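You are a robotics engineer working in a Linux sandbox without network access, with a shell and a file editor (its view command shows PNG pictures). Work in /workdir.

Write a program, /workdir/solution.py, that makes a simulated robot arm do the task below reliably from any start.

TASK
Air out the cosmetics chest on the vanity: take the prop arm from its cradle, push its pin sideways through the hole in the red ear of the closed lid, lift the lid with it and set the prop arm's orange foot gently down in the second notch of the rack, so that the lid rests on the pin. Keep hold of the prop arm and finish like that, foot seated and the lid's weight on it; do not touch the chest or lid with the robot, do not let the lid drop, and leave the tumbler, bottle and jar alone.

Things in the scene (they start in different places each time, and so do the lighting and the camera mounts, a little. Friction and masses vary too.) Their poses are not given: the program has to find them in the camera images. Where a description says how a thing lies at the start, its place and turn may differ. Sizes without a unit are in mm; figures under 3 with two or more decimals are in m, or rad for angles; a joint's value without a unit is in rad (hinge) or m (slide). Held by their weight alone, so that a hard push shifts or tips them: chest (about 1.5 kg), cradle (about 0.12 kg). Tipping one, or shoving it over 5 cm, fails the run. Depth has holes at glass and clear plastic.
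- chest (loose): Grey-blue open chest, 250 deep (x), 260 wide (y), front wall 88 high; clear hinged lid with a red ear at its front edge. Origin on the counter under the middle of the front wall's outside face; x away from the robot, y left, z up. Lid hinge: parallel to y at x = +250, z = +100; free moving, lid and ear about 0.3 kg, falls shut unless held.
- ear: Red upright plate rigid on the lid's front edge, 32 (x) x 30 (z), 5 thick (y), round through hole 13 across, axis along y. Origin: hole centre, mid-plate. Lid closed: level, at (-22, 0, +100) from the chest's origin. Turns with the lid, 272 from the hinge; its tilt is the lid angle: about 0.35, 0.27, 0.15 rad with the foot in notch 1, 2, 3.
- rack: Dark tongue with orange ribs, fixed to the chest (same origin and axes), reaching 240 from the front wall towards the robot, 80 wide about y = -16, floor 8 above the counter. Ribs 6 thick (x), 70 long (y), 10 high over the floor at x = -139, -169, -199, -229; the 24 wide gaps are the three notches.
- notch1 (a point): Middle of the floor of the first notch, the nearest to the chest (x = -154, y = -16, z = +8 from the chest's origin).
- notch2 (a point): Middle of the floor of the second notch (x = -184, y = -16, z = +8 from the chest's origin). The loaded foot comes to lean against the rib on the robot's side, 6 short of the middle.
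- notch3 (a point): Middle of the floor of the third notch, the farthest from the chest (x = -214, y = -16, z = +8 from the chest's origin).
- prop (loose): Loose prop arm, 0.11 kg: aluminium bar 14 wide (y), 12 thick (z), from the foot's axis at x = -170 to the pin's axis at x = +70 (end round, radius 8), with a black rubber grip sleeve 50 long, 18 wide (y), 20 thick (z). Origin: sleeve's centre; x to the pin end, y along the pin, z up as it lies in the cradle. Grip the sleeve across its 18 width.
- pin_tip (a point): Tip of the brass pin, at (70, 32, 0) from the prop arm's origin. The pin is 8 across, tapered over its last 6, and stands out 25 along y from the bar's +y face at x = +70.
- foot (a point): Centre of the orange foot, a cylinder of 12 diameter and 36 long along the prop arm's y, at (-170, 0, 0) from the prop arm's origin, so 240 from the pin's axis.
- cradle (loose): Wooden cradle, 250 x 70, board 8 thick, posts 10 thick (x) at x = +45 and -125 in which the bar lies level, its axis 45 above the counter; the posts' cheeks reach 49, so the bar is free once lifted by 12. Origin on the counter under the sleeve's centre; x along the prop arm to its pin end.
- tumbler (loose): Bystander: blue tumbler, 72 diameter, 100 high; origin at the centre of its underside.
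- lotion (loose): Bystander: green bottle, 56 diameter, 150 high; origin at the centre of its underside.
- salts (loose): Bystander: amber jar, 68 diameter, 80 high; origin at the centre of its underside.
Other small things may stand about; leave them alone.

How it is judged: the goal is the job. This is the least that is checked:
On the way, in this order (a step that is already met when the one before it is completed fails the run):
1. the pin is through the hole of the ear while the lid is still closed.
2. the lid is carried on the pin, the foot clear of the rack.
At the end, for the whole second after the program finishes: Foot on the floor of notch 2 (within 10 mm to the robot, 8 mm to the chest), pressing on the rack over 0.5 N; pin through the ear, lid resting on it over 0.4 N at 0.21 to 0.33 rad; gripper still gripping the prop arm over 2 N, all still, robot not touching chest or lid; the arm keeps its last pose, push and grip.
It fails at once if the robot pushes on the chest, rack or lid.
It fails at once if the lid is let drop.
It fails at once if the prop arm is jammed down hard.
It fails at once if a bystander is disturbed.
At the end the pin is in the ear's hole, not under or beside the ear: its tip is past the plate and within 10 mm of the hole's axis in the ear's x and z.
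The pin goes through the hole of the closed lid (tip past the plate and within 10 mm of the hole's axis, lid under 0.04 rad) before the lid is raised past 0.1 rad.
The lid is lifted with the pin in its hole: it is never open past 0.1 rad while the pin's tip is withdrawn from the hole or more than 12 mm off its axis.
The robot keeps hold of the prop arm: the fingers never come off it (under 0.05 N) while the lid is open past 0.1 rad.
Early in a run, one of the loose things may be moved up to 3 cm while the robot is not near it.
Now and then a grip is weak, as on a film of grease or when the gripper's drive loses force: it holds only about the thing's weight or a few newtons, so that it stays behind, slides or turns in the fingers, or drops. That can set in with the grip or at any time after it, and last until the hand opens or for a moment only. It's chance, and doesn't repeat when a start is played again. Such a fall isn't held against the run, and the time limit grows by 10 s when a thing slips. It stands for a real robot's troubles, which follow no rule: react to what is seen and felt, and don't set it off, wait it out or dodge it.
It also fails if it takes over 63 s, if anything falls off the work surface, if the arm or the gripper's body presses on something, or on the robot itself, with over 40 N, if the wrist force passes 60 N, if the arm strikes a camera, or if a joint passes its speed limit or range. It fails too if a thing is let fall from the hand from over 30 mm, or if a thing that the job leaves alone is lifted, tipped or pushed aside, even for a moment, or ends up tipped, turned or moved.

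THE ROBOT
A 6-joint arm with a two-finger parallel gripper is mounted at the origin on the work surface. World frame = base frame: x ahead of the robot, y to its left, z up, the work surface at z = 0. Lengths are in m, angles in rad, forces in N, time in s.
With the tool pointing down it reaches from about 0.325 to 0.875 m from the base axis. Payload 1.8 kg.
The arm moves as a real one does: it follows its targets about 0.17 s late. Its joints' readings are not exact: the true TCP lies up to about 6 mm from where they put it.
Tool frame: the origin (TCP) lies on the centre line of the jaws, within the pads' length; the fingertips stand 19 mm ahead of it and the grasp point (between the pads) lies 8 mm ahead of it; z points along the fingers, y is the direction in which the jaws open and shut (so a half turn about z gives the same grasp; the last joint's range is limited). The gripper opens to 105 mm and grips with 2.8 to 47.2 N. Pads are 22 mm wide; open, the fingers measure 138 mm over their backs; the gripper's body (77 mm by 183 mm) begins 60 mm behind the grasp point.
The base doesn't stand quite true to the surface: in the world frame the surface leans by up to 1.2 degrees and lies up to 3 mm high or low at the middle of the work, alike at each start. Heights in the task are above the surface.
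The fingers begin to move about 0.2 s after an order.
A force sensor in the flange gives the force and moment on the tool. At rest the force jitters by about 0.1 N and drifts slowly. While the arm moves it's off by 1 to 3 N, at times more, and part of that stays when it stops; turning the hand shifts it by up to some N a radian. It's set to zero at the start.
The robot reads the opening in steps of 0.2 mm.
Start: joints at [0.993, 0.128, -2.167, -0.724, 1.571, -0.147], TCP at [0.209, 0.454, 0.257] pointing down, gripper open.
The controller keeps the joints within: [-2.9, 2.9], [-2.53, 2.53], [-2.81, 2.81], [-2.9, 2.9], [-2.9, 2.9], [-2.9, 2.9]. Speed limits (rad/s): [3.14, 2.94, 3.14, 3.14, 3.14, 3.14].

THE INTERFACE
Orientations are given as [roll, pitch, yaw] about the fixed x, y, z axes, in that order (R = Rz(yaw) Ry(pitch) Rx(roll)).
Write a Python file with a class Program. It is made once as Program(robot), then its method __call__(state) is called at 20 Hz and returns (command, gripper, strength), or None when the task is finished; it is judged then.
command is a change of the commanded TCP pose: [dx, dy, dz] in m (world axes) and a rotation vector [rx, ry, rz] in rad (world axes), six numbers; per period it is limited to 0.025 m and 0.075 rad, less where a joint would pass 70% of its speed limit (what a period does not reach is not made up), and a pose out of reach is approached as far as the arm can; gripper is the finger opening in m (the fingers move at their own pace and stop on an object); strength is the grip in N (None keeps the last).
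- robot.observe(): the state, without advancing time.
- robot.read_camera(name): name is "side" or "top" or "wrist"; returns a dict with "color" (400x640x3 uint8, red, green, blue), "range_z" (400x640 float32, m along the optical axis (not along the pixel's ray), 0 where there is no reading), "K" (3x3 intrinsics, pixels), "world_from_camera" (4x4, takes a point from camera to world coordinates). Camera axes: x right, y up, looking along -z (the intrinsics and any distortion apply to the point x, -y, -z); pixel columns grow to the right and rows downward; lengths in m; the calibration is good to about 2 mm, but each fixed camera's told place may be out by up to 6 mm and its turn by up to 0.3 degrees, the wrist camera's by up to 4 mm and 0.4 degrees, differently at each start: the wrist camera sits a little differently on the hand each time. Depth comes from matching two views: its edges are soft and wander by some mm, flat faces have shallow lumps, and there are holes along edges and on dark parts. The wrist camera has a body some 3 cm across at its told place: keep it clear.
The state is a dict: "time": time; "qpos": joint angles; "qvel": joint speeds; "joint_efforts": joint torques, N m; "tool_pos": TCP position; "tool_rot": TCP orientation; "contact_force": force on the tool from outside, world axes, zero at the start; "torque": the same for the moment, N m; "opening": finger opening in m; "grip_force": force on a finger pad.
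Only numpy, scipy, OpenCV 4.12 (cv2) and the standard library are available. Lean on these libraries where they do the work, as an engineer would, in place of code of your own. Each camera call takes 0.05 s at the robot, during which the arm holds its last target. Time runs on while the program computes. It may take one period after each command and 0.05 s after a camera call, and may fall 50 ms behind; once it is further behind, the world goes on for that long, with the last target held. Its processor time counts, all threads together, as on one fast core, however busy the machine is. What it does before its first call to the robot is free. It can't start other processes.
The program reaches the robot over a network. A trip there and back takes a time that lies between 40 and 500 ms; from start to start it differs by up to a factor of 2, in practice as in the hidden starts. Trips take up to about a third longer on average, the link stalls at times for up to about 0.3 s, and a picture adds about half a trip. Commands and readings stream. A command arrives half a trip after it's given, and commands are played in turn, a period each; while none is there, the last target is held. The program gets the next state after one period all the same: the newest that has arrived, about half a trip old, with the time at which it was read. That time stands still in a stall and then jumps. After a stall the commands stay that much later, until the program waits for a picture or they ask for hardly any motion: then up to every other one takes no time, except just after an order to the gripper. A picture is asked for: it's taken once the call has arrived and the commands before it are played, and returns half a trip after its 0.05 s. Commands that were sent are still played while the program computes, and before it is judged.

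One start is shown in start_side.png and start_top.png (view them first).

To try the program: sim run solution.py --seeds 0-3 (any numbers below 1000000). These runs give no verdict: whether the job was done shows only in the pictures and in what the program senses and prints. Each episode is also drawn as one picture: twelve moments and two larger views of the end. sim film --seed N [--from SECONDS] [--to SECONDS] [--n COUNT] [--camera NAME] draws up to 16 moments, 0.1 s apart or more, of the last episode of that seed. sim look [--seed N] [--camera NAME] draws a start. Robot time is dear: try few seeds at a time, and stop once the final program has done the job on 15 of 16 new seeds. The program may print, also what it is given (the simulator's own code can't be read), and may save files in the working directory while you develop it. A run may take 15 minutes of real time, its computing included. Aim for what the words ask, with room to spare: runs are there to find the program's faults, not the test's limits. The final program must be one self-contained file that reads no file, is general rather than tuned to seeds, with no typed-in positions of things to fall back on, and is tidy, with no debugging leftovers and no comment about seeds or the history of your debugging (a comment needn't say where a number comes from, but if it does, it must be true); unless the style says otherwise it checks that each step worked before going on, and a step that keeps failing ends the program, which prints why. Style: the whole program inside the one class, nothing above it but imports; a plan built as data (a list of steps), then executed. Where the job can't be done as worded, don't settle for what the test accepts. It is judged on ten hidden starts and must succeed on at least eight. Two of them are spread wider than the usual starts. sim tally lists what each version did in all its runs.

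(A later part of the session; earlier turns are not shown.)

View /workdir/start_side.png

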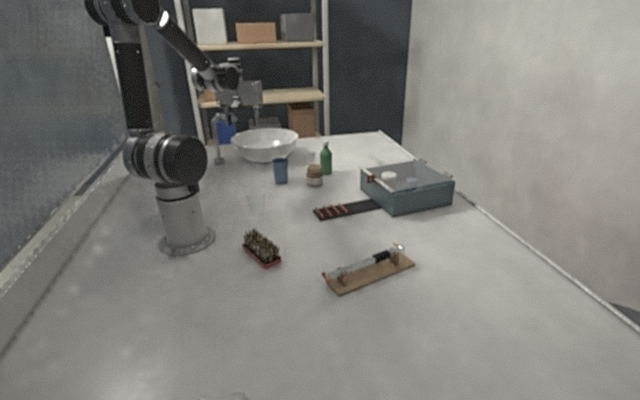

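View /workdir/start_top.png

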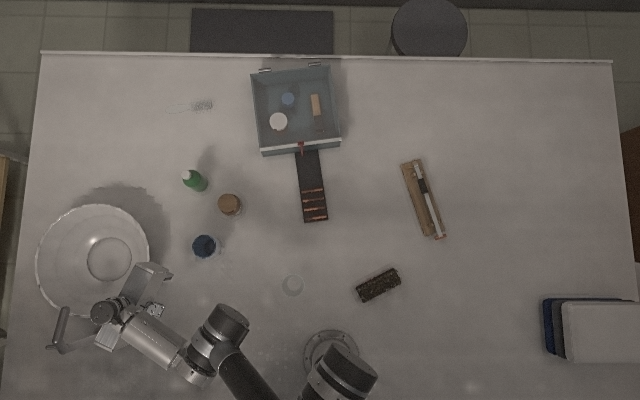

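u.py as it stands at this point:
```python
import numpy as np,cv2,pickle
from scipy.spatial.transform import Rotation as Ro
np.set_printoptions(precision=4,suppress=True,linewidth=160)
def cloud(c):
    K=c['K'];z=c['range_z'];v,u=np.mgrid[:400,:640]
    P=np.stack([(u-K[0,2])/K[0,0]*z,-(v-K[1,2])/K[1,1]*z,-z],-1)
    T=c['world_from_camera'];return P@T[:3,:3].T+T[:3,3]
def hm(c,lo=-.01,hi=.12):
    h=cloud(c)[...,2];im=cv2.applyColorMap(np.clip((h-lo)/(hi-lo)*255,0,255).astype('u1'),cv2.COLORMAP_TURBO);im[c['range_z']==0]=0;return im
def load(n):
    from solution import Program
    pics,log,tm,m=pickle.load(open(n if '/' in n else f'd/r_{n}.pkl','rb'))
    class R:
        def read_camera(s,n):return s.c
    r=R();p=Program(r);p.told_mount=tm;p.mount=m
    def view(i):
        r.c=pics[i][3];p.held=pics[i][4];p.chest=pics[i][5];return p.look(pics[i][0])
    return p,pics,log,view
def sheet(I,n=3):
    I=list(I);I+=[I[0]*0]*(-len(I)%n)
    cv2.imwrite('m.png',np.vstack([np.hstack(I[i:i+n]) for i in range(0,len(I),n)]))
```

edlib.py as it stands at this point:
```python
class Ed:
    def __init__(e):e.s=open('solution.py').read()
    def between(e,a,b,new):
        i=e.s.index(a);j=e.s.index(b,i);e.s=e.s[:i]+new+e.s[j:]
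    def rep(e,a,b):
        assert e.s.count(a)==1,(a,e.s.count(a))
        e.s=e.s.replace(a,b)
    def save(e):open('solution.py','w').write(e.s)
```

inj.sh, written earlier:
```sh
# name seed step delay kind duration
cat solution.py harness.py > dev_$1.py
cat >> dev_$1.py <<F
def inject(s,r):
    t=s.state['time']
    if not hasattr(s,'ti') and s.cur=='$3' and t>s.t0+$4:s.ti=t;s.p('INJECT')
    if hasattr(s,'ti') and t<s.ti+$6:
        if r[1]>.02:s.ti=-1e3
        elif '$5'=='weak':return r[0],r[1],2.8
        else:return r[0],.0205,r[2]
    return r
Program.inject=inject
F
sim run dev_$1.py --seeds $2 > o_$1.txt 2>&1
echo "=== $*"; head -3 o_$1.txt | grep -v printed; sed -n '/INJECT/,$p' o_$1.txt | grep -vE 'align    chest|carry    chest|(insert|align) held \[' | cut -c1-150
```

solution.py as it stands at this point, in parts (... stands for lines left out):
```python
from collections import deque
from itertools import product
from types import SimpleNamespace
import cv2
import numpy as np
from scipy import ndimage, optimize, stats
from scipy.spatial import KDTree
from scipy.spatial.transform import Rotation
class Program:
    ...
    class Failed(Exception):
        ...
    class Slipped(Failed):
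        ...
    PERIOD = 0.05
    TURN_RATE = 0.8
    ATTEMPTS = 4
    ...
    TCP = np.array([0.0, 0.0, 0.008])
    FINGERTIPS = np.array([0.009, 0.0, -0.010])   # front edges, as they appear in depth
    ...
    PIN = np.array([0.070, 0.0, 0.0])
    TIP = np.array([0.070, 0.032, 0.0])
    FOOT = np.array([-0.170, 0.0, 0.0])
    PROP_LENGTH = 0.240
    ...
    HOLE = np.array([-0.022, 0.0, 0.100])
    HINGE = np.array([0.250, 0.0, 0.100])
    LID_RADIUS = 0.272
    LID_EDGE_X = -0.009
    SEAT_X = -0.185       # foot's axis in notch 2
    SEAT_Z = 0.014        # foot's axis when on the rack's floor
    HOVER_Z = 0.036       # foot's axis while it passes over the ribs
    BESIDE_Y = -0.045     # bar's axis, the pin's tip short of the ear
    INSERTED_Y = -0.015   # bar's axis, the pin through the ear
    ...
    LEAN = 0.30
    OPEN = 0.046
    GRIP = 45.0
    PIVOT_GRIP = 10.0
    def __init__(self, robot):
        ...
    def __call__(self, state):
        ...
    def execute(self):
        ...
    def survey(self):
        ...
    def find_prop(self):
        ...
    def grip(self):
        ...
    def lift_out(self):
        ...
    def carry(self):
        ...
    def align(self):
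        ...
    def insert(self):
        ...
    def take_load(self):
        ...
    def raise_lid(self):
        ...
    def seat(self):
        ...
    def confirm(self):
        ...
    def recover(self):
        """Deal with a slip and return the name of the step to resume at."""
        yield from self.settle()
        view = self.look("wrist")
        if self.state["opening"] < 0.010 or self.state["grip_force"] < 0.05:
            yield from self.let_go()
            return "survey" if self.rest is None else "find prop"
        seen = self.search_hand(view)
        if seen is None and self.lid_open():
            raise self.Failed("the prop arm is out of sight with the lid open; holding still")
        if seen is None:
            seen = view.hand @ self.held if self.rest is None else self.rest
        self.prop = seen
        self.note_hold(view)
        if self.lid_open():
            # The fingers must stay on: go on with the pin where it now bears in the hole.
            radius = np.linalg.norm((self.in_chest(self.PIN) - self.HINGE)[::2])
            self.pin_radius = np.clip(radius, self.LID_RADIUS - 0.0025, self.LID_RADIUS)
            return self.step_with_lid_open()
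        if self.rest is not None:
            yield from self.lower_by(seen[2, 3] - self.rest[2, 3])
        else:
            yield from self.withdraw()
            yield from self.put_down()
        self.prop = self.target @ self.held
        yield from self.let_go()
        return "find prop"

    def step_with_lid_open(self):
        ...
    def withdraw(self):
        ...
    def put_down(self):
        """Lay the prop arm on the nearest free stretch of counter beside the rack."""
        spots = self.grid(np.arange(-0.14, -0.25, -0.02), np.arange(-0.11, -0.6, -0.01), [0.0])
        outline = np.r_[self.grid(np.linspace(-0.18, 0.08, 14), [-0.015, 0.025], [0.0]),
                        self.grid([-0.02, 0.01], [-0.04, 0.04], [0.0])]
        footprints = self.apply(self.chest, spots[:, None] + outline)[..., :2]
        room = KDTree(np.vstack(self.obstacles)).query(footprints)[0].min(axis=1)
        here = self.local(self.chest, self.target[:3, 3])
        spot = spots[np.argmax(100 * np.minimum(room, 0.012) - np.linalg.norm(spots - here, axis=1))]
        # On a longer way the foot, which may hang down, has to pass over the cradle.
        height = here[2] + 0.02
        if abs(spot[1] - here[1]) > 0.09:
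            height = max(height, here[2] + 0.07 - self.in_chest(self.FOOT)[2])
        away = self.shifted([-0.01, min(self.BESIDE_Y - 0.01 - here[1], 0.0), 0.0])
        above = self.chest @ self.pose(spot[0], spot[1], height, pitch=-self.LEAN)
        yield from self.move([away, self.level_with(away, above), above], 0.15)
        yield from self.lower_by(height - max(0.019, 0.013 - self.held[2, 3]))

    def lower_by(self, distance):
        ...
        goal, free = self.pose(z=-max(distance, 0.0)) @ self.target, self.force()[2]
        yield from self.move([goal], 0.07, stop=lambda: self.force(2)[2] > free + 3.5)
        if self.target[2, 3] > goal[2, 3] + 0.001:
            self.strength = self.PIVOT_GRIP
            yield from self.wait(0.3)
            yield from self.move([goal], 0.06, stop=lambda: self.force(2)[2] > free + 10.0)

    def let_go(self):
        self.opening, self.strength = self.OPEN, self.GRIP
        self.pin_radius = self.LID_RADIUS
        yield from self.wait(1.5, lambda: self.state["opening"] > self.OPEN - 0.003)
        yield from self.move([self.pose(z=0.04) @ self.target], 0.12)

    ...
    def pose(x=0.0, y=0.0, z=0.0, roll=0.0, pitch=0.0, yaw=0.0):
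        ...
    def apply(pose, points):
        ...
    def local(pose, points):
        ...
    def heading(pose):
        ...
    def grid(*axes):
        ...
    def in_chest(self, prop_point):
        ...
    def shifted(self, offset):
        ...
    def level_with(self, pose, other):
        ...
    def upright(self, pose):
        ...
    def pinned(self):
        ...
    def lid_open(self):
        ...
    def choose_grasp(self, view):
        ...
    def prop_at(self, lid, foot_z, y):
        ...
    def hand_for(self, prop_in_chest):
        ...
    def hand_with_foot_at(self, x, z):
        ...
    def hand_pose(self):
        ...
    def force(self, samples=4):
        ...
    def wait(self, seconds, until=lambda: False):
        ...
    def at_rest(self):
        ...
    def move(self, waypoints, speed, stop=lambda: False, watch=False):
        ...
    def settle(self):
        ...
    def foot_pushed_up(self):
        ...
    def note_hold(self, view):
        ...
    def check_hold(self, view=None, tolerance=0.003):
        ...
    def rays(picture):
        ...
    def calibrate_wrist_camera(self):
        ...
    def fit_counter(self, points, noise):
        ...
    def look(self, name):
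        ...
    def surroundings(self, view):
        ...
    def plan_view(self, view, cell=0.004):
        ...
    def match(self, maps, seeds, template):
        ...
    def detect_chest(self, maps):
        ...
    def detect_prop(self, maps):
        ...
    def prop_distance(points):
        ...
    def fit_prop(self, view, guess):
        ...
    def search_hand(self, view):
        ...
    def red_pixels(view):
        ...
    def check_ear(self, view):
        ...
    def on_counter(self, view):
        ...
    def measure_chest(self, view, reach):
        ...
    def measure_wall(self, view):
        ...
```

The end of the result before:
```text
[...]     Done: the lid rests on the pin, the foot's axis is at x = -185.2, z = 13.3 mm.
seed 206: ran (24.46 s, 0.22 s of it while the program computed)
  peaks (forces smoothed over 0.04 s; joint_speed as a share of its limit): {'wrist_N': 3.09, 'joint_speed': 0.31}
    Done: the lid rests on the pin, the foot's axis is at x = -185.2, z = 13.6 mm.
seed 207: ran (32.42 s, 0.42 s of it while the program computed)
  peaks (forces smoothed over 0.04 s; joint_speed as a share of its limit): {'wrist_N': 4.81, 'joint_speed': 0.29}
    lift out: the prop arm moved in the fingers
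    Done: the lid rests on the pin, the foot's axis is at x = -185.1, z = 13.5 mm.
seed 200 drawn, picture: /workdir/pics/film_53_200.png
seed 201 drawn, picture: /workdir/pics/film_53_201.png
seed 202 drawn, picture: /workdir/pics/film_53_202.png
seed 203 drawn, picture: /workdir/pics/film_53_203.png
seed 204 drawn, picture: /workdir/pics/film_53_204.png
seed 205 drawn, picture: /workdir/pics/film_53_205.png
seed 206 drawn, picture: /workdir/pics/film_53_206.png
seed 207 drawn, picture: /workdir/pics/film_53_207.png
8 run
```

```bash
cd /workdir; sim run solution.py --seeds 208-215 | tee f3.txt | grep -vE 'printed:|drawn'; python3 -c "
from u import *
import glob
F=[cv2.imread(glob.glob(f'pics/film_*_{s}.png')[0]) for s in range(200,216)]
sheet([cv2.resize(f[675:,:600],(480,364)) for f in F],4);import os;os.rename('m.png','m2.png')
sheet([cv2.resize(np.hstack([f[50:200,40:290],f[500:650,940:1190]]),None,fx=1.3,fy=1.3) for f in F],3)"; sim tally | tail -8
```

View /workdir/m2.png

View /workdir/m.png

```text
seed 208: ran (24.11 s, 0.2 s of it while the program computed)
  peaks (forces smoothed over 0.04 s; joint_speed as a share of its limit): {'wrist_N': 3.74, 'joint_speed': 0.3}
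    Done: the lid rests on the pin, the foot's axis is at x = -184.9, z = 13.5 mm.
seed 209: ran (24.83 s, 0.17 s of it while the program computed)
  peaks (forces smoothed over 0.04 s; joint_speed as a share of its limit): {'wrist_N': 3.25, 'joint_speed': 0.33}
    Done: the lid rests on the pin, the foot's axis is at x = -185.4, z = 13.0 mm.
seed 210: ran (23.84 s, 0.2 s of it while the program computed)
  peaks (forces smoothed over 0.04 s; joint_speed as a share of its limit): {'wrist_N': 3.2, 'joint_speed': 0.3}
    Done: the lid rests on the pin, the foot's axis is at x = -185.4, z = 14.1 mm.
seed 211: ran (24.53 s, 0.19 s of it while the program computed)
  peaks (forces smoothed over 0.04 s; joint_speed as a share of its limit): {'wrist_N': 3.05, 'joint_speed': 0.29}
    Done: the lid rests on the pin, the foot's axis is at x = -185.0, z = 13.6 mm.
seed 212: ran (25.69 s, 0.17 s of it while the program computed)
  peaks (forces smoothed over 0.04 s; joint_speed as a share of its limit): {'wrist_N': 4.57, 'joint_speed': 0.36}
    Done: the lid rests on the pin, the foot's axis is at x = -186.8, z = 13.6 mm.
seed 213: ran (25.51 s, 0.13 s of it while the program computed)
  peaks (forces smoothed over 0.04 s; joint_speed as a share of its limit): {'wrist_N': 3.77, 'joint_speed': 0.37}
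    Done: the lid rests on the pin, the foot's axis is at x = -185.4, z = 13.1 mm.
seed 214: ran (25.45 s, 0.19 s of it while the program computed)
  peaks (forces smoothed over 0.04 s; joint_speed as a share of its limit): {'wrist_N': 6.02, 'joint_speed': 0.31}
    Done: the lid rests on the pin, the foot's axis is at x = -185.6, z = 13.0 mm.
seed 215: ran (31.47 s, 0.37 s of it while the program computed)
  peaks (forces smoothed over 0.04 s; joint_speed as a share of its limit): {'wrist_N': 17.33, 'joint_speed': 0.31}
    lift out: the prop arm moved in the fingers
    Done: the lid rests on the pin, the foot's axis is at x = -185.4, z = 14.0 mm.
8 run
version 13, dev_f.py: 1 runs, on seeds 18; peak wrist force 17 N, highest fall 38 mm, largest shift of a thing to be left alone 1 mm
version 14, dev_f.py: 1 runs, on seeds 18; peak wrist force 2 N, highest fall 38 mm, largest shift of a thing to be left alone 0 mm
version 15, dev.py: 8 runs, on seeds 20-27; peak wrist force 9 N, highest fall 0 mm, largest shift of a thing to be left alone 1 mm
version 16, dev.py: 2 runs, on seeds 6,27; peak wrist force 4 N, highest fall 0 mm, largest shift of a thing to be left alone 0 mm
version 17, solution.py: 8 runs, on seeds 100-107; peak wrist force 6 N, highest fall 4 mm, largest shift of a thing to be left alone 1 mm
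version 18, dev.py: 1 runs, on seeds 106; peak wrist force 14 N, highest fall 0 mm, largest shift of a thing to be left alone 1 mm
version 19, dev.py: 3 runs, on seeds 106-108; peak wrist force 4 N, highest fall 0 mm, largest shift of a thing to be left alone 1 mm
version 20, solution.py as it stands: 16 runs, on seeds 200-215; peak wrist force 17 N, highest fall 0 mm, largest shift of a thing to be left alone 2 mm
```

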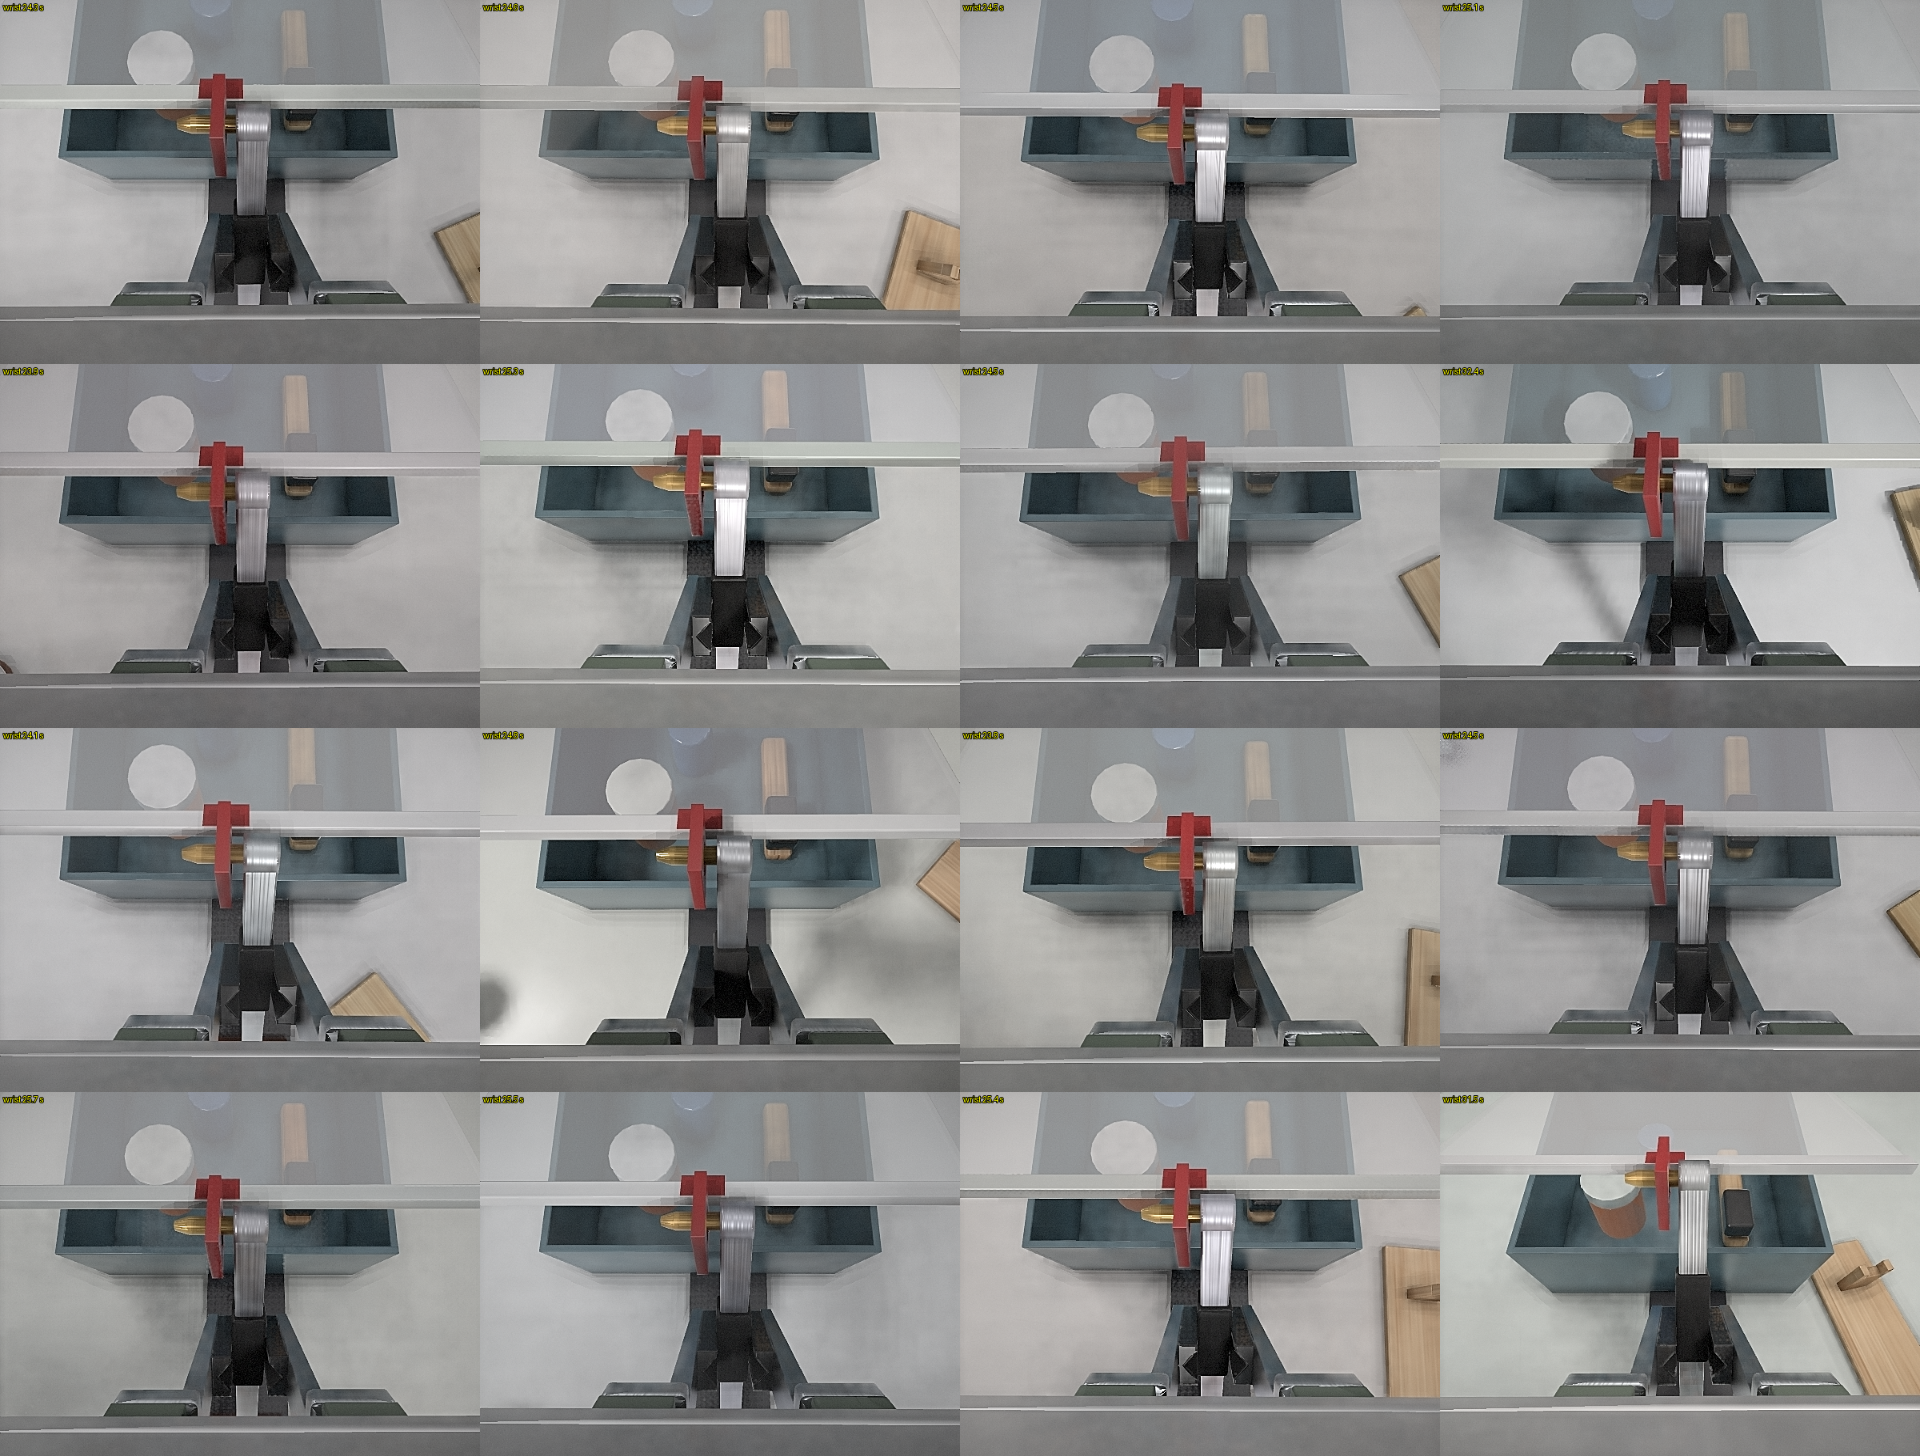

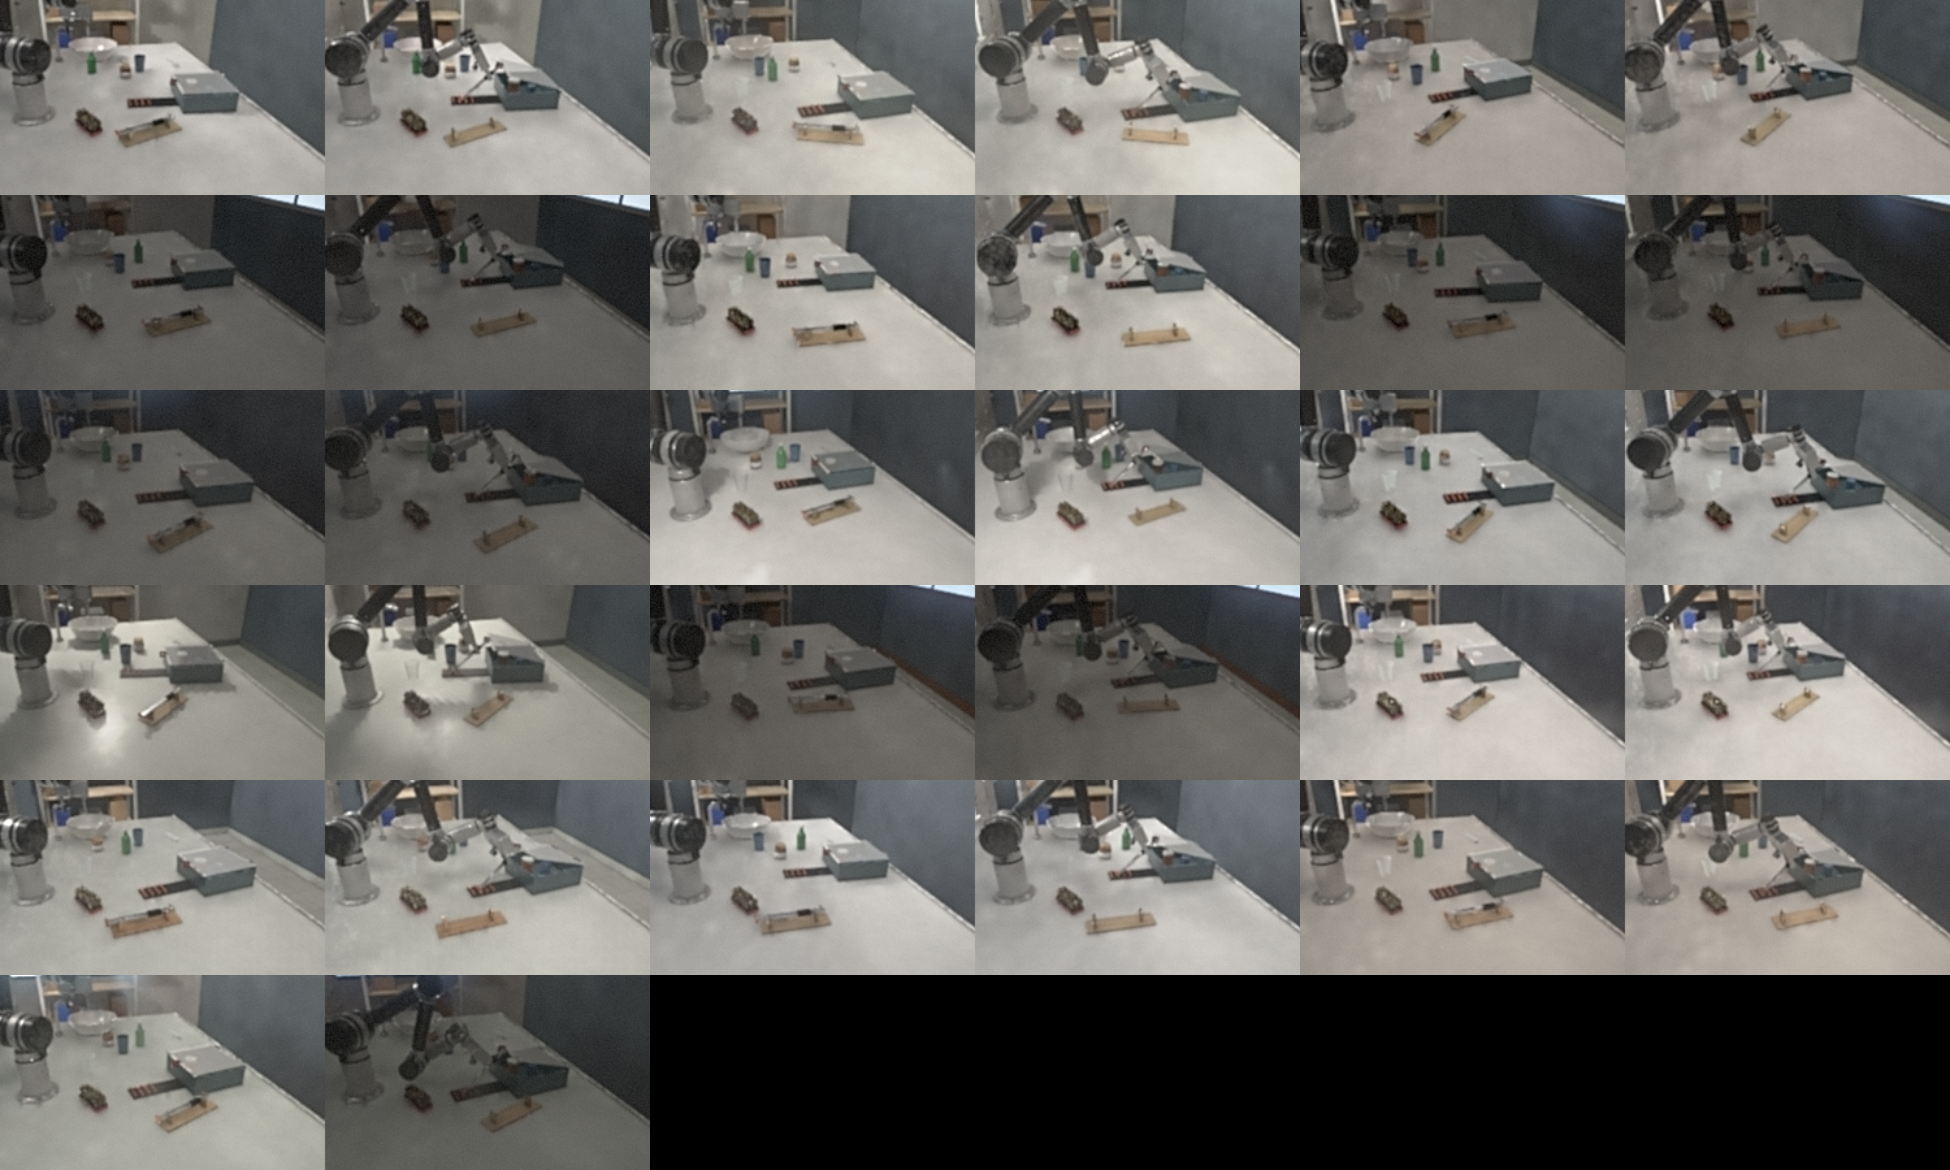

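```bash
cd /workdir; a=$(sim film --seed 215 --from 5 --to 10.5 --n 16 --camera wrist | awk '{print $NF}'); cp $a m.png; a=$(sim film --seed 215 --from 5 --to 14 --n 9 --camera side| awk '{print $NF}'); cp $a m2.png; sim tally | head -14
```

View /workdir/m.png

View /workdir/m2.png

```text
versions 1-8: 17 runs
version 9, dev_d.py: 1 runs, on seeds 15; peak wrist force 4 N, highest fall 0 mm, largest shift of a thing to be left alone 0 mm
version 10, dev_c.py: 1 runs, on seeds 14; peak wrist force 4 N, highest fall 4 mm, largest shift of a thing to be left alone 0 mm
version 11, dev_d.py: 1 runs, on seeds 16; peak wrist force 9 N, highest fall 7 mm, largest shift of a thing to be left alone 0 mm
version 12, dev_e.py: 1 runs, on seeds 17; peak wrist force 2 N, highest fall 31 mm, largest shift of a thing to be left alone 4 mm
version 13, dev_f.py: 1 runs, on seeds 18; peak wrist force 17 N, highest fall 38 mm, largest shift of a thing to be left alone 1 mm
version 14, dev_f.py: 1 runs, on seeds 18; peak wrist force 2 N, highest fall 38 mm, largest shift of a thing to be left alone 0 mm
version 15, dev.py: 8 runs, on seeds 20-27; peak wrist force 9 N, highest fall 0 mm, largest shift of a thing to be left alone 1 mm
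version 16, dev.py: 2 runs, on seeds 6,27; peak wrist force 4 N, highest fall 0 mm, largest shift of a thing to be left alone 0 mm
version 17, solution.py: 8 runs, on seeds 100-107; peak wrist force 6 N, highest fall 4 mm, largest shift of a thing to be left alone 1 mm
version 18, dev.py: 1 runs, on seeds 106; peak wrist force 14 N, highest fall 0 mm, largest shift of a thing to be left alone 1 mm
version 19, dev.py: 3 runs, on seeds 106-108; peak wrist force 4 N, highest fall 0 mm, largest shift of a thing to be left alone 1 mm
version 20, solution.py as it stands: 16 runs, on seeds 200-215; peak wrist force 17 N, highest fall 0 mm, largest shift of a thing to be left alone 2 mm
```

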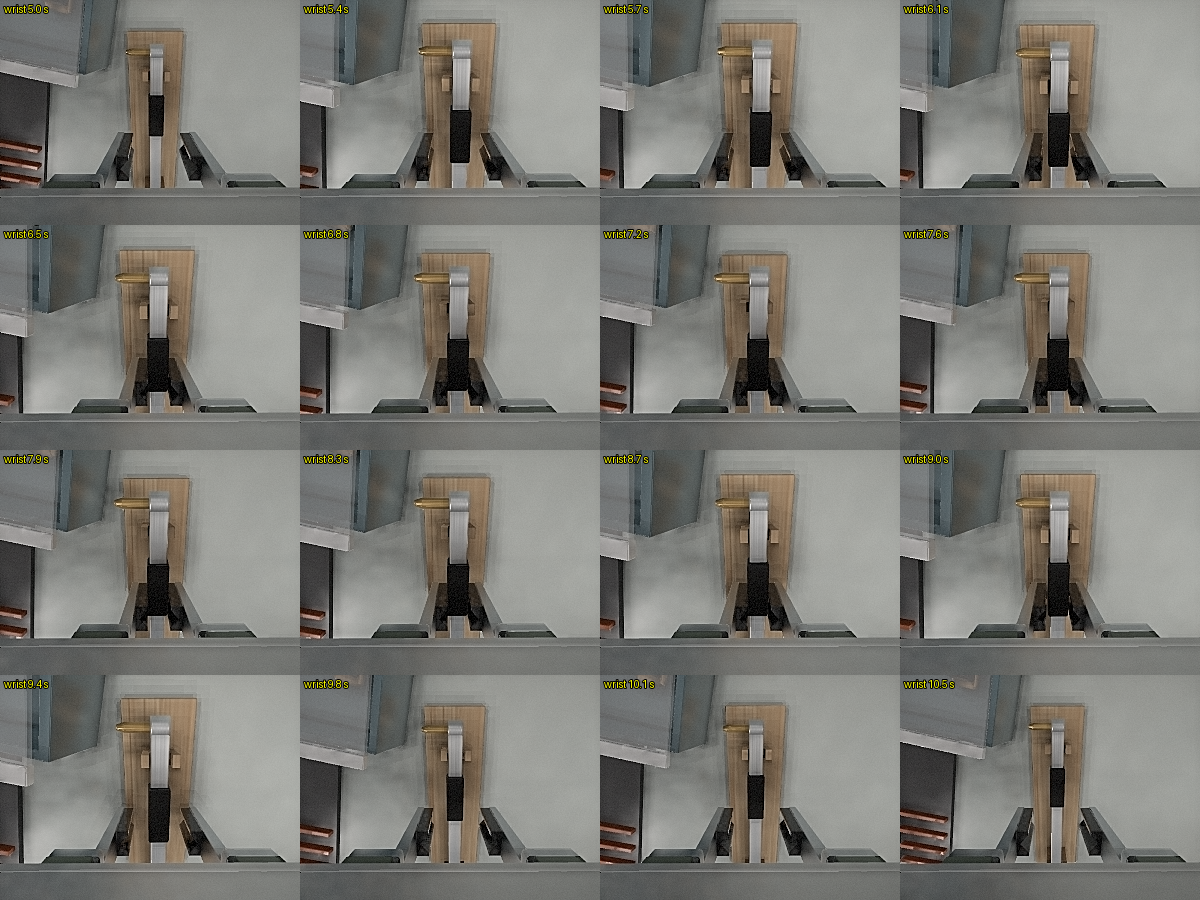

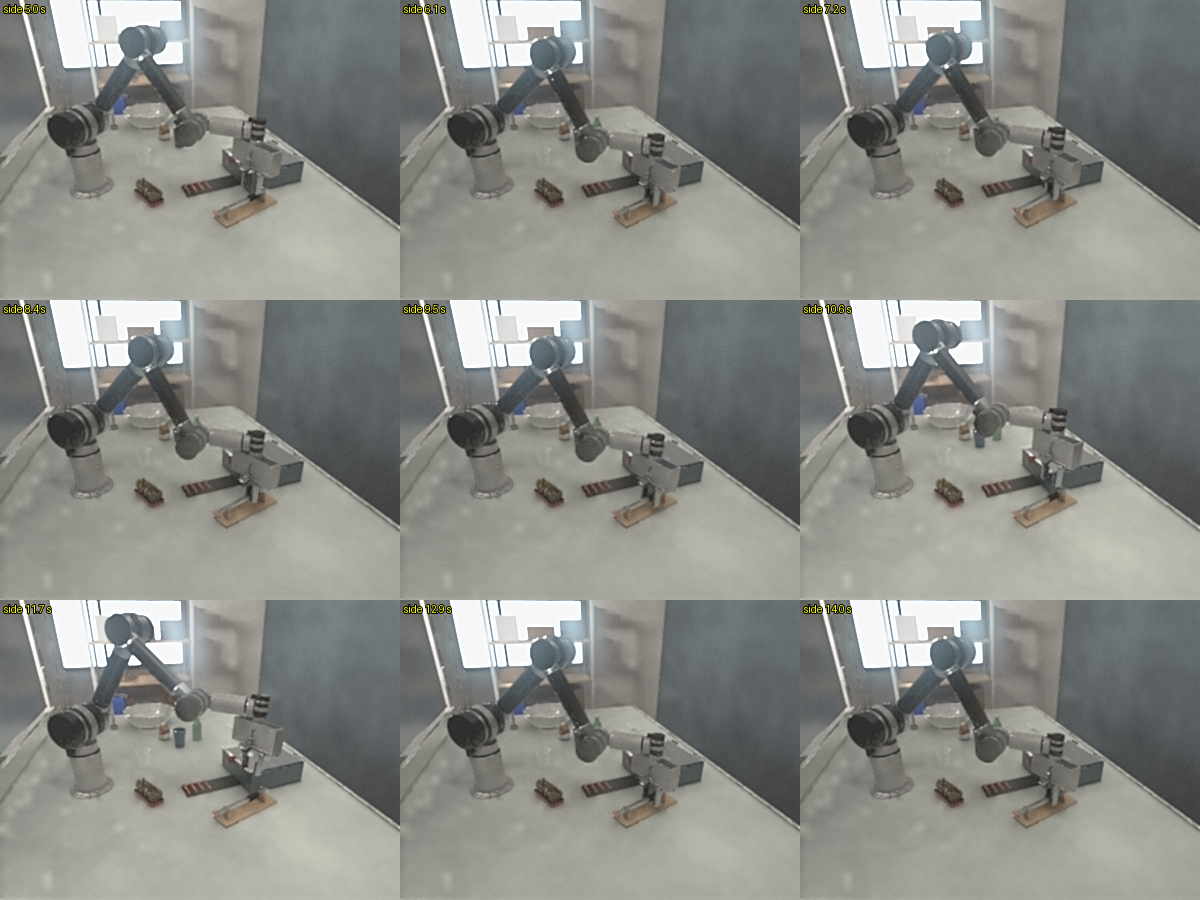

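```bash
cd /workdir; sh inj.sh g 215 lift_out 0.15 weak 0.45 | grep -E 'peaks|lift|Done|Stop'; python3 - <<'E'
from edlib import *
e=Ed()
e.rep("yield from self.lower_by(seen[2, 3] - self.rest[2, 3])","yield from self.ease_down(seen[2, 3] - self.rest[2, 3] - 0.002, self.force()[2])")
e.between("        yield from self.lower_by(height","    def let_go",'''        goal = self.pose(z=max(0.019, 0.013 - self.held[2, 3]) - height) @ above
        free = self.force()[2]
        yield from self.move([goal], 0.06, stop=lambda: self.force(2)[2] > free + 3.5)
        yield from self.ease_down(self.target[2, 3] - goal[2, 3], free)

    def ease_down(self, distance, free):
        """Go down with the grip eased, so that the prop arm pivots level on what it meets."""
        if distance > 0.001:
            self.strength = self.PIVOT_GRIP
            yield from self.wait(0.4)
            yield from self.move([self.pose(z=-distance) @ self.target], 0.05,
                                 stop=lambda: self.force(2)[2] > free + 8.0)

''')
e.save()
E
sh inj.sh g 215 lift_out 0.15 weak 0.45 | grep -E 'peaks|lift|Done|Stop|Error'; sh inj.sh h 216 carry 0.8 weak 0.6 | grep -E 'ran|peaks|carry|Done|Stop|Error'
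```

```text
=== g 215 lift_out 0.15 weak 0.45
  peaks (forces smoothed over 0.04 s; joint_speed as a share of its limit): {'wrist_N': 3.07, 'joint_speed': 0.31}
    6.34 lift_out INJECT
    7.34 lift_out held [11.6 -0.2  4.7 -0.9 51.   2.4] F [ 2.6 -0.9 -1.5] g 45.0 17.5
    Done: the lid rests on the pin, the foot's axis is at x = -185.3, z = 13.9 mm.
=== g 215 lift_out 0.15 weak 0.45
  peaks (forces smoothed over 0.04 s; joint_speed as a share of its limit): {'wrist_N': 3.74, 'joint_speed': 0.31}
    6.22 lift_out INJECT
    6.97 lift_out held [ 11.7  -0.2   1.2  -3.4 102.7   1.8] F [ 2.7 -1.3 -1.6] g 45.0 17.7
    Done: the lid rests on the pin, the foot's axis is at x = -185.2, z = 13.9 mm.
=== h 216 carry 0.8 weak 0.6
seed 216: ran (38.73 s, 0.32 s of it while the program computed)
  peaks (forces smoothed over 0.04 s; joint_speed as a share of its limit): {'wrist_N': 6.0, 'joint_speed': 0.3}
    7.77 carry INJECT
    8.92 carry held [ -1.4  -0.1   0.9  -1.5 469.1  -6.1] F [-4.   0.8 -1. ] g 45.0 17.7
    carry: the prop arm moved in the fingers
    9.30 carry held [ -1.3  -0.4   0.9   0.7 468.9  -0.9] F [-4.3  0.4 -0.6] g 45.0 17.7
    22.89 carry held [  1.7  -0.5  -9.6  -9.6 298.8   4.1] F [-4.3  0.1 -1.1] g 45.0 17.3
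    Done: the lid rests on the pin, the foot's axis is at x = -185.5, z = 14.1 mm.
```

```bash
cd /workdir; sh inj.sh g 215 lift_out 0.0 weak 0.8 | grep -E 'peaks|lift|Done|Stop|Error'
```

```text
=== g 215 lift_out 0.0 weak 0.8
  peaks (forces smoothed over 0.04 s; joint_speed as a share of its limit): {'wrist_N': 3.03, 'joint_speed': 0.31}
    6.28 lift_out INJECT
    7.28 lift_out held [11.5 -0.2  4.8 -2.9 51.9 -0.3] F [ 2.5 -1.1 -1.6] g 45.0 17.5
    Done: the lid rests on the pin, the foot's axis is at x = -185.2, z = 14.1 mm.
```

```bash
cd /workdir; sh inj.sh g 216 lift_out 0.0 weak 0.85 | grep -E 'peaks|lift|Done|Stop|Error'
```

```text
=== g 216 lift_out 0.0 weak 0.85
  peaks (forces smoothed over 0.04 s; joint_speed as a share of its limit): {'wrist_N': 3.16, 'joint_speed': 0.3}
    6.08 lift_out INJECT
    6.88 lift_out held [ -1.9  -0.4   4.8  -4.9 311.3  -0.5] F [-3.8  0.3 -0.5] g 2.8 17.9
    lift out: the grip is weak
    7.27 lift_out held [ -1.9  -0.4   4.8  -5.  311.6  -0.9] F [-3.8  0.2 -0.6] g 45.0 17.5
    15.07 lift_out held [ -1.9  -0.5   5.2   3.5 299.9   4.8] F [-3.4  0.3 -0.8] g 45.0 17.5
    Done: the lid rests on the pin, the foot's axis is at x = -186.1, z = 13.9 mm.
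```

```bash
cd /workdir; rm -f d/r_*; sim run solution.py --seeds 300-307 | grep -vE 'printed:|drawn' | sed 's/peaks (.*limit)//'; sim run solution.py --seeds 308-315 | grep -vE 'printed:|drawn'| sed 's/peaks (.*limit)//'; python3 -c "
from u import *
import glob
F=[cv2.imread(glob.glob(f'pics/film_*_{s}.png')[0]) for s in range(300,316)]
sheet([cv2.resize(f[675:],(660,250)) for f in F],3)"; sim tally | tail -1; grep -niE 'debug|seed' solution.py
```

View /workdir/m.png

```text
seed 300: ran (24.38 s, 0.23 s of it while the program computed)
  : {'wrist_N': 3.69, 'joint_speed': 0.3}
    Done: the lid rests on the pin, the foot's axis is at x = -185.8, z = 14.2 mm.
seed 301: ran (23.97 s, 0.23 s of it while the program computed)
  : {'wrist_N': 6.32, 'joint_speed': 0.31}
    Done: the lid rests on the pin, the foot's axis is at x = -185.7, z = 13.7 mm.
seed 302: ran (25.25 s, 0.24 s of it while the program computed)
  : {'wrist_N': 4.04, 'joint_speed': 0.32}
    Done: the lid rests on the pin, the foot's axis is at x = -185.6, z = 13.6 mm.
seed 303: ran (26.11 s, 0.2 s of it while the program computed)
  : {'wrist_N': 3.62, 'joint_speed': 0.32}
    Done: the lid rests on the pin, the foot's axis is at x = -185.4, z = 13.8 mm.
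seed 304: ran (38.36 s, 0.36 s of it while the program computed)
  : {'wrist_N': 4.39, 'joint_speed': 0.4}
    carry: the prop arm moved in the fingers
    Done: the lid rests on the pin, the foot's axis is at x = -186.2, z = 13.6 mm.
seed 305: ran (25.95 s, 0.18 s of it while the program computed)
  : {'wrist_N': 2.99, 'joint_speed': 0.33}
    Done: the lid rests on the pin, the foot's axis is at x = -185.6, z = 13.2 mm.
seed 306: ran (24.68 s, 0.2 s of it while the program computed)
  : {'wrist_N': 3.53, 'joint_speed': 0.28}
    Done: the lid rests on the pin, the foot's axis is at x = -185.6, z = 13.6 mm.
seed 307: ran (30.87 s, 0.37 s of it while the program computed)
  : {'wrist_N': 5.0, 'joint_speed': 0.32}
    lift out: the prop arm moved in the fingers
    Done: the lid rests on the pin, the foot's axis is at x = -185.5, z = 13.4 mm.
8 run
seed 308: ran (24.62 s, 0.23 s of it while the program computed)
  : {'wrist_N': 4.23, 'joint_speed': 0.32}
    Done: the lid rests on the pin, the foot's axis is at x = -184.7, z = 13.6 mm.
seed 309: ran (24.97 s, 0.23 s of it while the program computed)
  : {'wrist_N': 3.34, 'joint_speed': 0.31}
    Done: the lid rests on the pin, the foot's axis is at x = -185.8, z = 13.5 mm.
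seed 310: ran (25.77 s, 0.2 s of it while the program computed)
  : {'wrist_N': 5.43, 'joint_speed': 0.32}
    Done: the lid rests on the pin, the foot's axis is at x = -185.3, z = 13.8 mm.
seed 311: ran (25.9 s, 0.22 s of it while the program computed)
  : {'wrist_N': 3.49, 'joint_speed': 0.32}
    Done: the lid rests on the pin, the foot's axis is at x = -185.3, z = 13.5 mm.
seed 312: ran (26.64 s, 0.19 s of it while the program computed)
  : {'wrist_N': 4.94, 'joint_speed': 0.34}
    Done: the lid rests on the pin, the foot's axis is at x = -186.3, z = 13.1 mm.
seed 313: ran (31.62 s, 0.33 s of it while the program computed)
  : {'wrist_N': 5.3, 'joint_speed': 0.32}
    lift out: the prop arm is not where it was in the hand
    Done: the lid rests on the pin, the foot's axis is at x = -185.0, z = 13.6 mm.
seed 314: ran (24.81 s, 0.21 s of it while the program computed)
  : {'wrist_N': 5.62, 'joint_speed': 0.35}
    Done: the lid rests on the pin, the foot's axis is at x = -185.1, z = 13.4 mm.
seed 315: ran (25.2 s, 0.22 s of it while the program computed)
  : {'wrist_N': 3.39, 'joint_speed': 0.28}
    Done: the lid rests on the pin, the foot's axis is at x = -185.3, z = 13.3 mm.
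8 run
version 26, solution.py as it stands: 16 runs, on seeds 300-315; peak wrist force 6 N, highest fall 4 mm, largest shift of a thing to be left alone 2 mm
610:    def match(self, maps, seeds, template):
611:        """Best x, y, yaw and score of a template of (map, points, weight) placed on seed cells."""
612:        seeds = np.argwhere(seeds & maps.seen)
613:        seeds = seeds[::len(seeds) // 1500 + 1]
615:        for yaw in np.radians(np.arange(-180, 180, 2.5)) if len(seeds) else ():
619:                cells = seeds[:, None] + np.rint(points @ turn).astype(int)
623:                best = (*(maps.corner + maps.cell * seeds[score.argmax()]), yaw, score.max())
```

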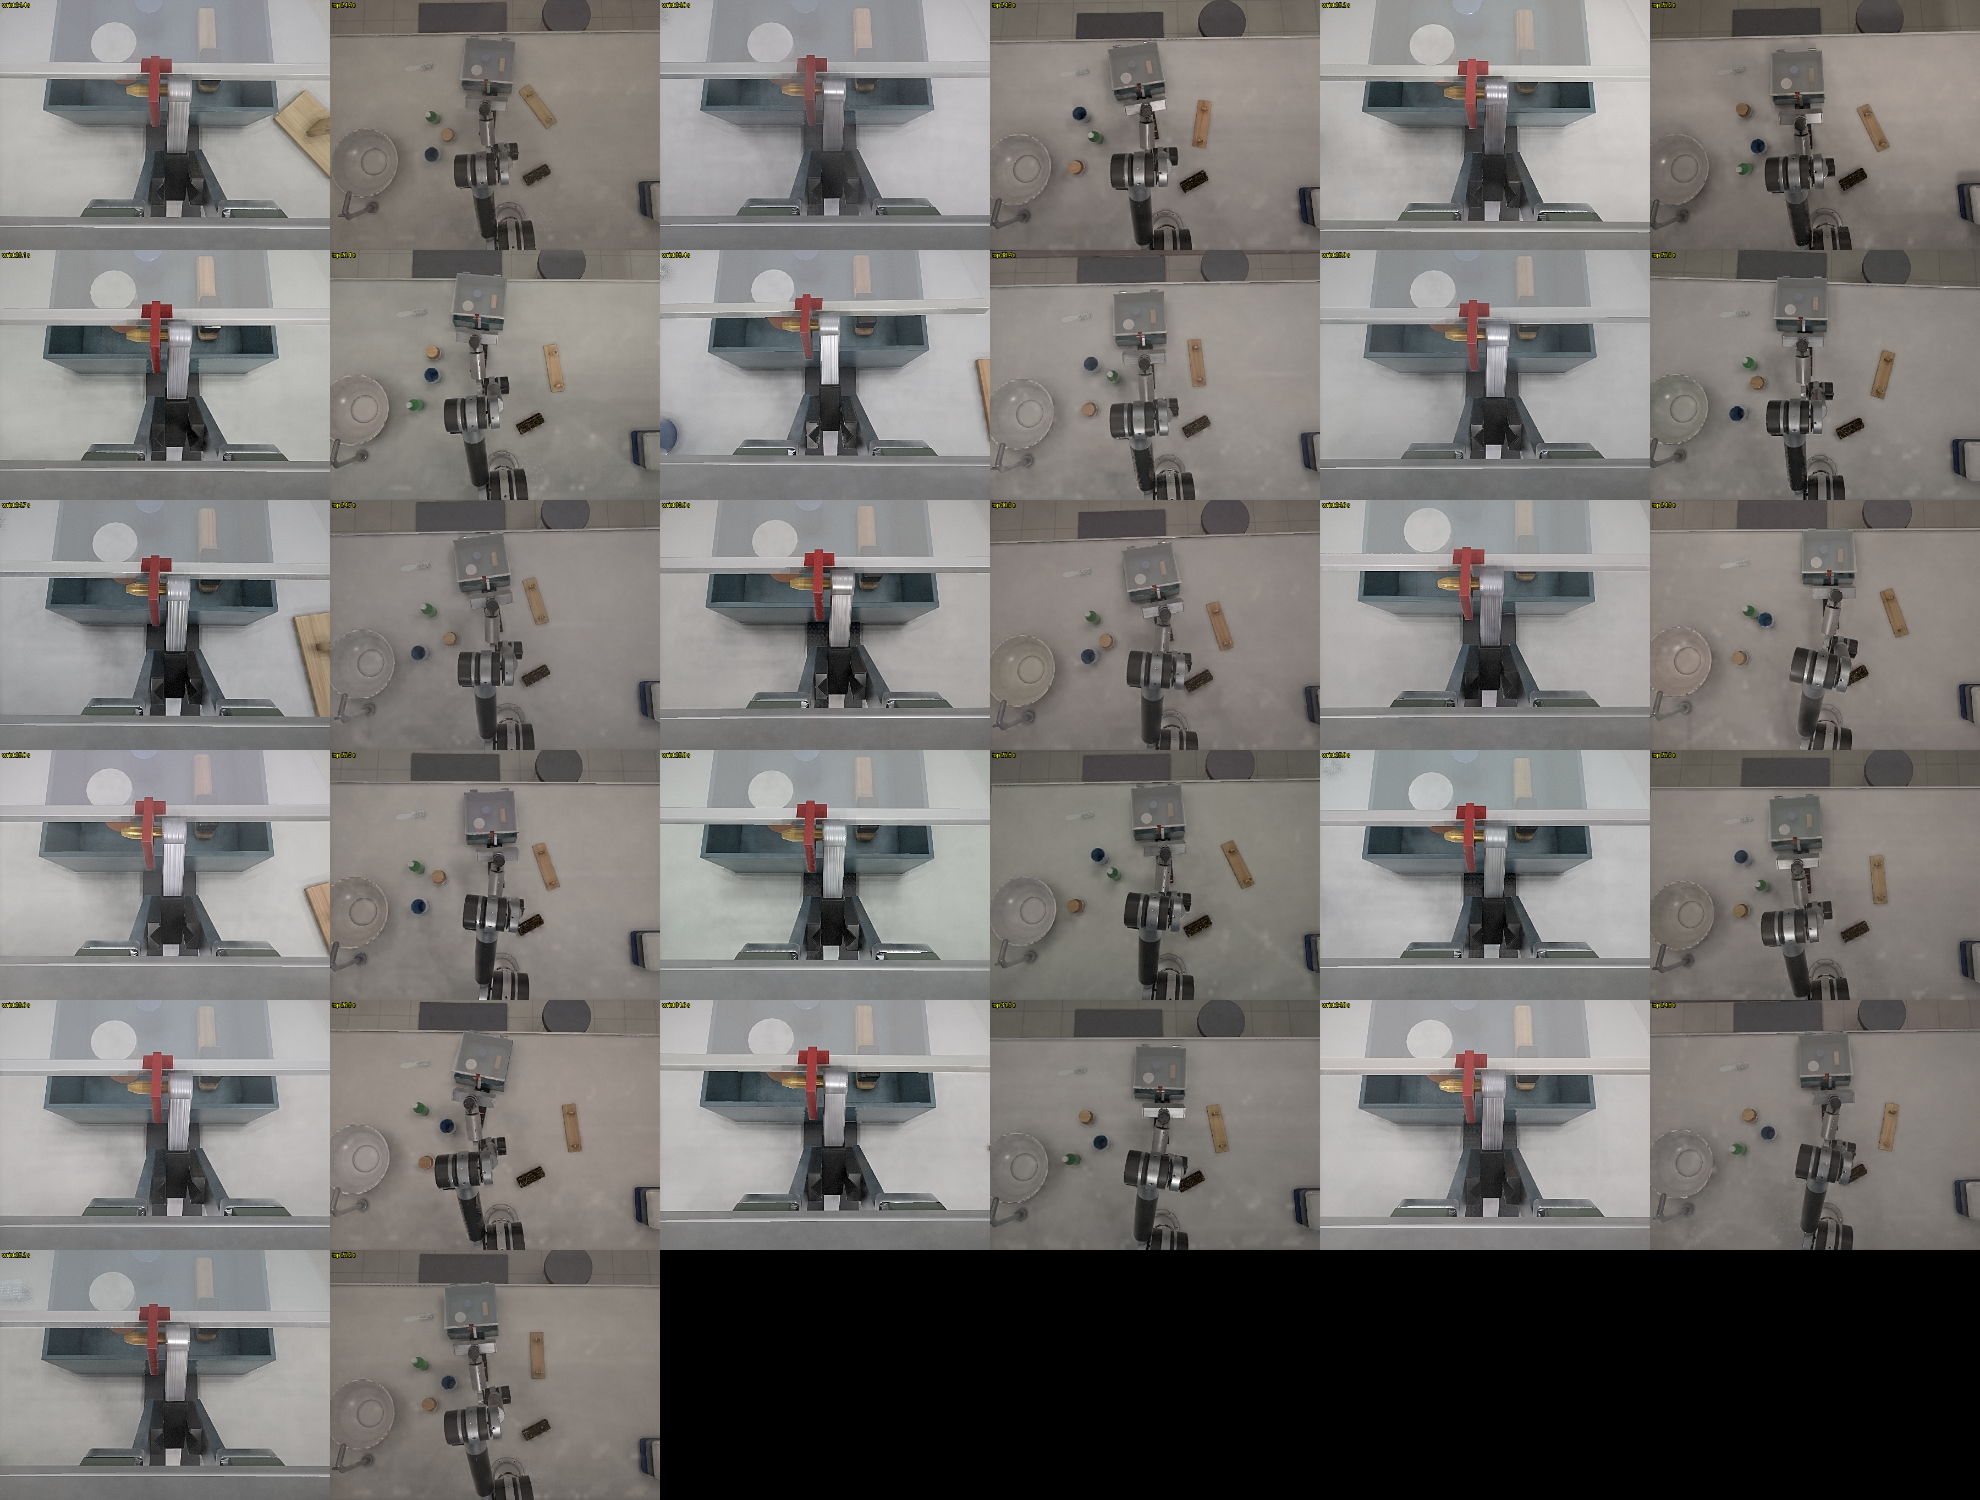

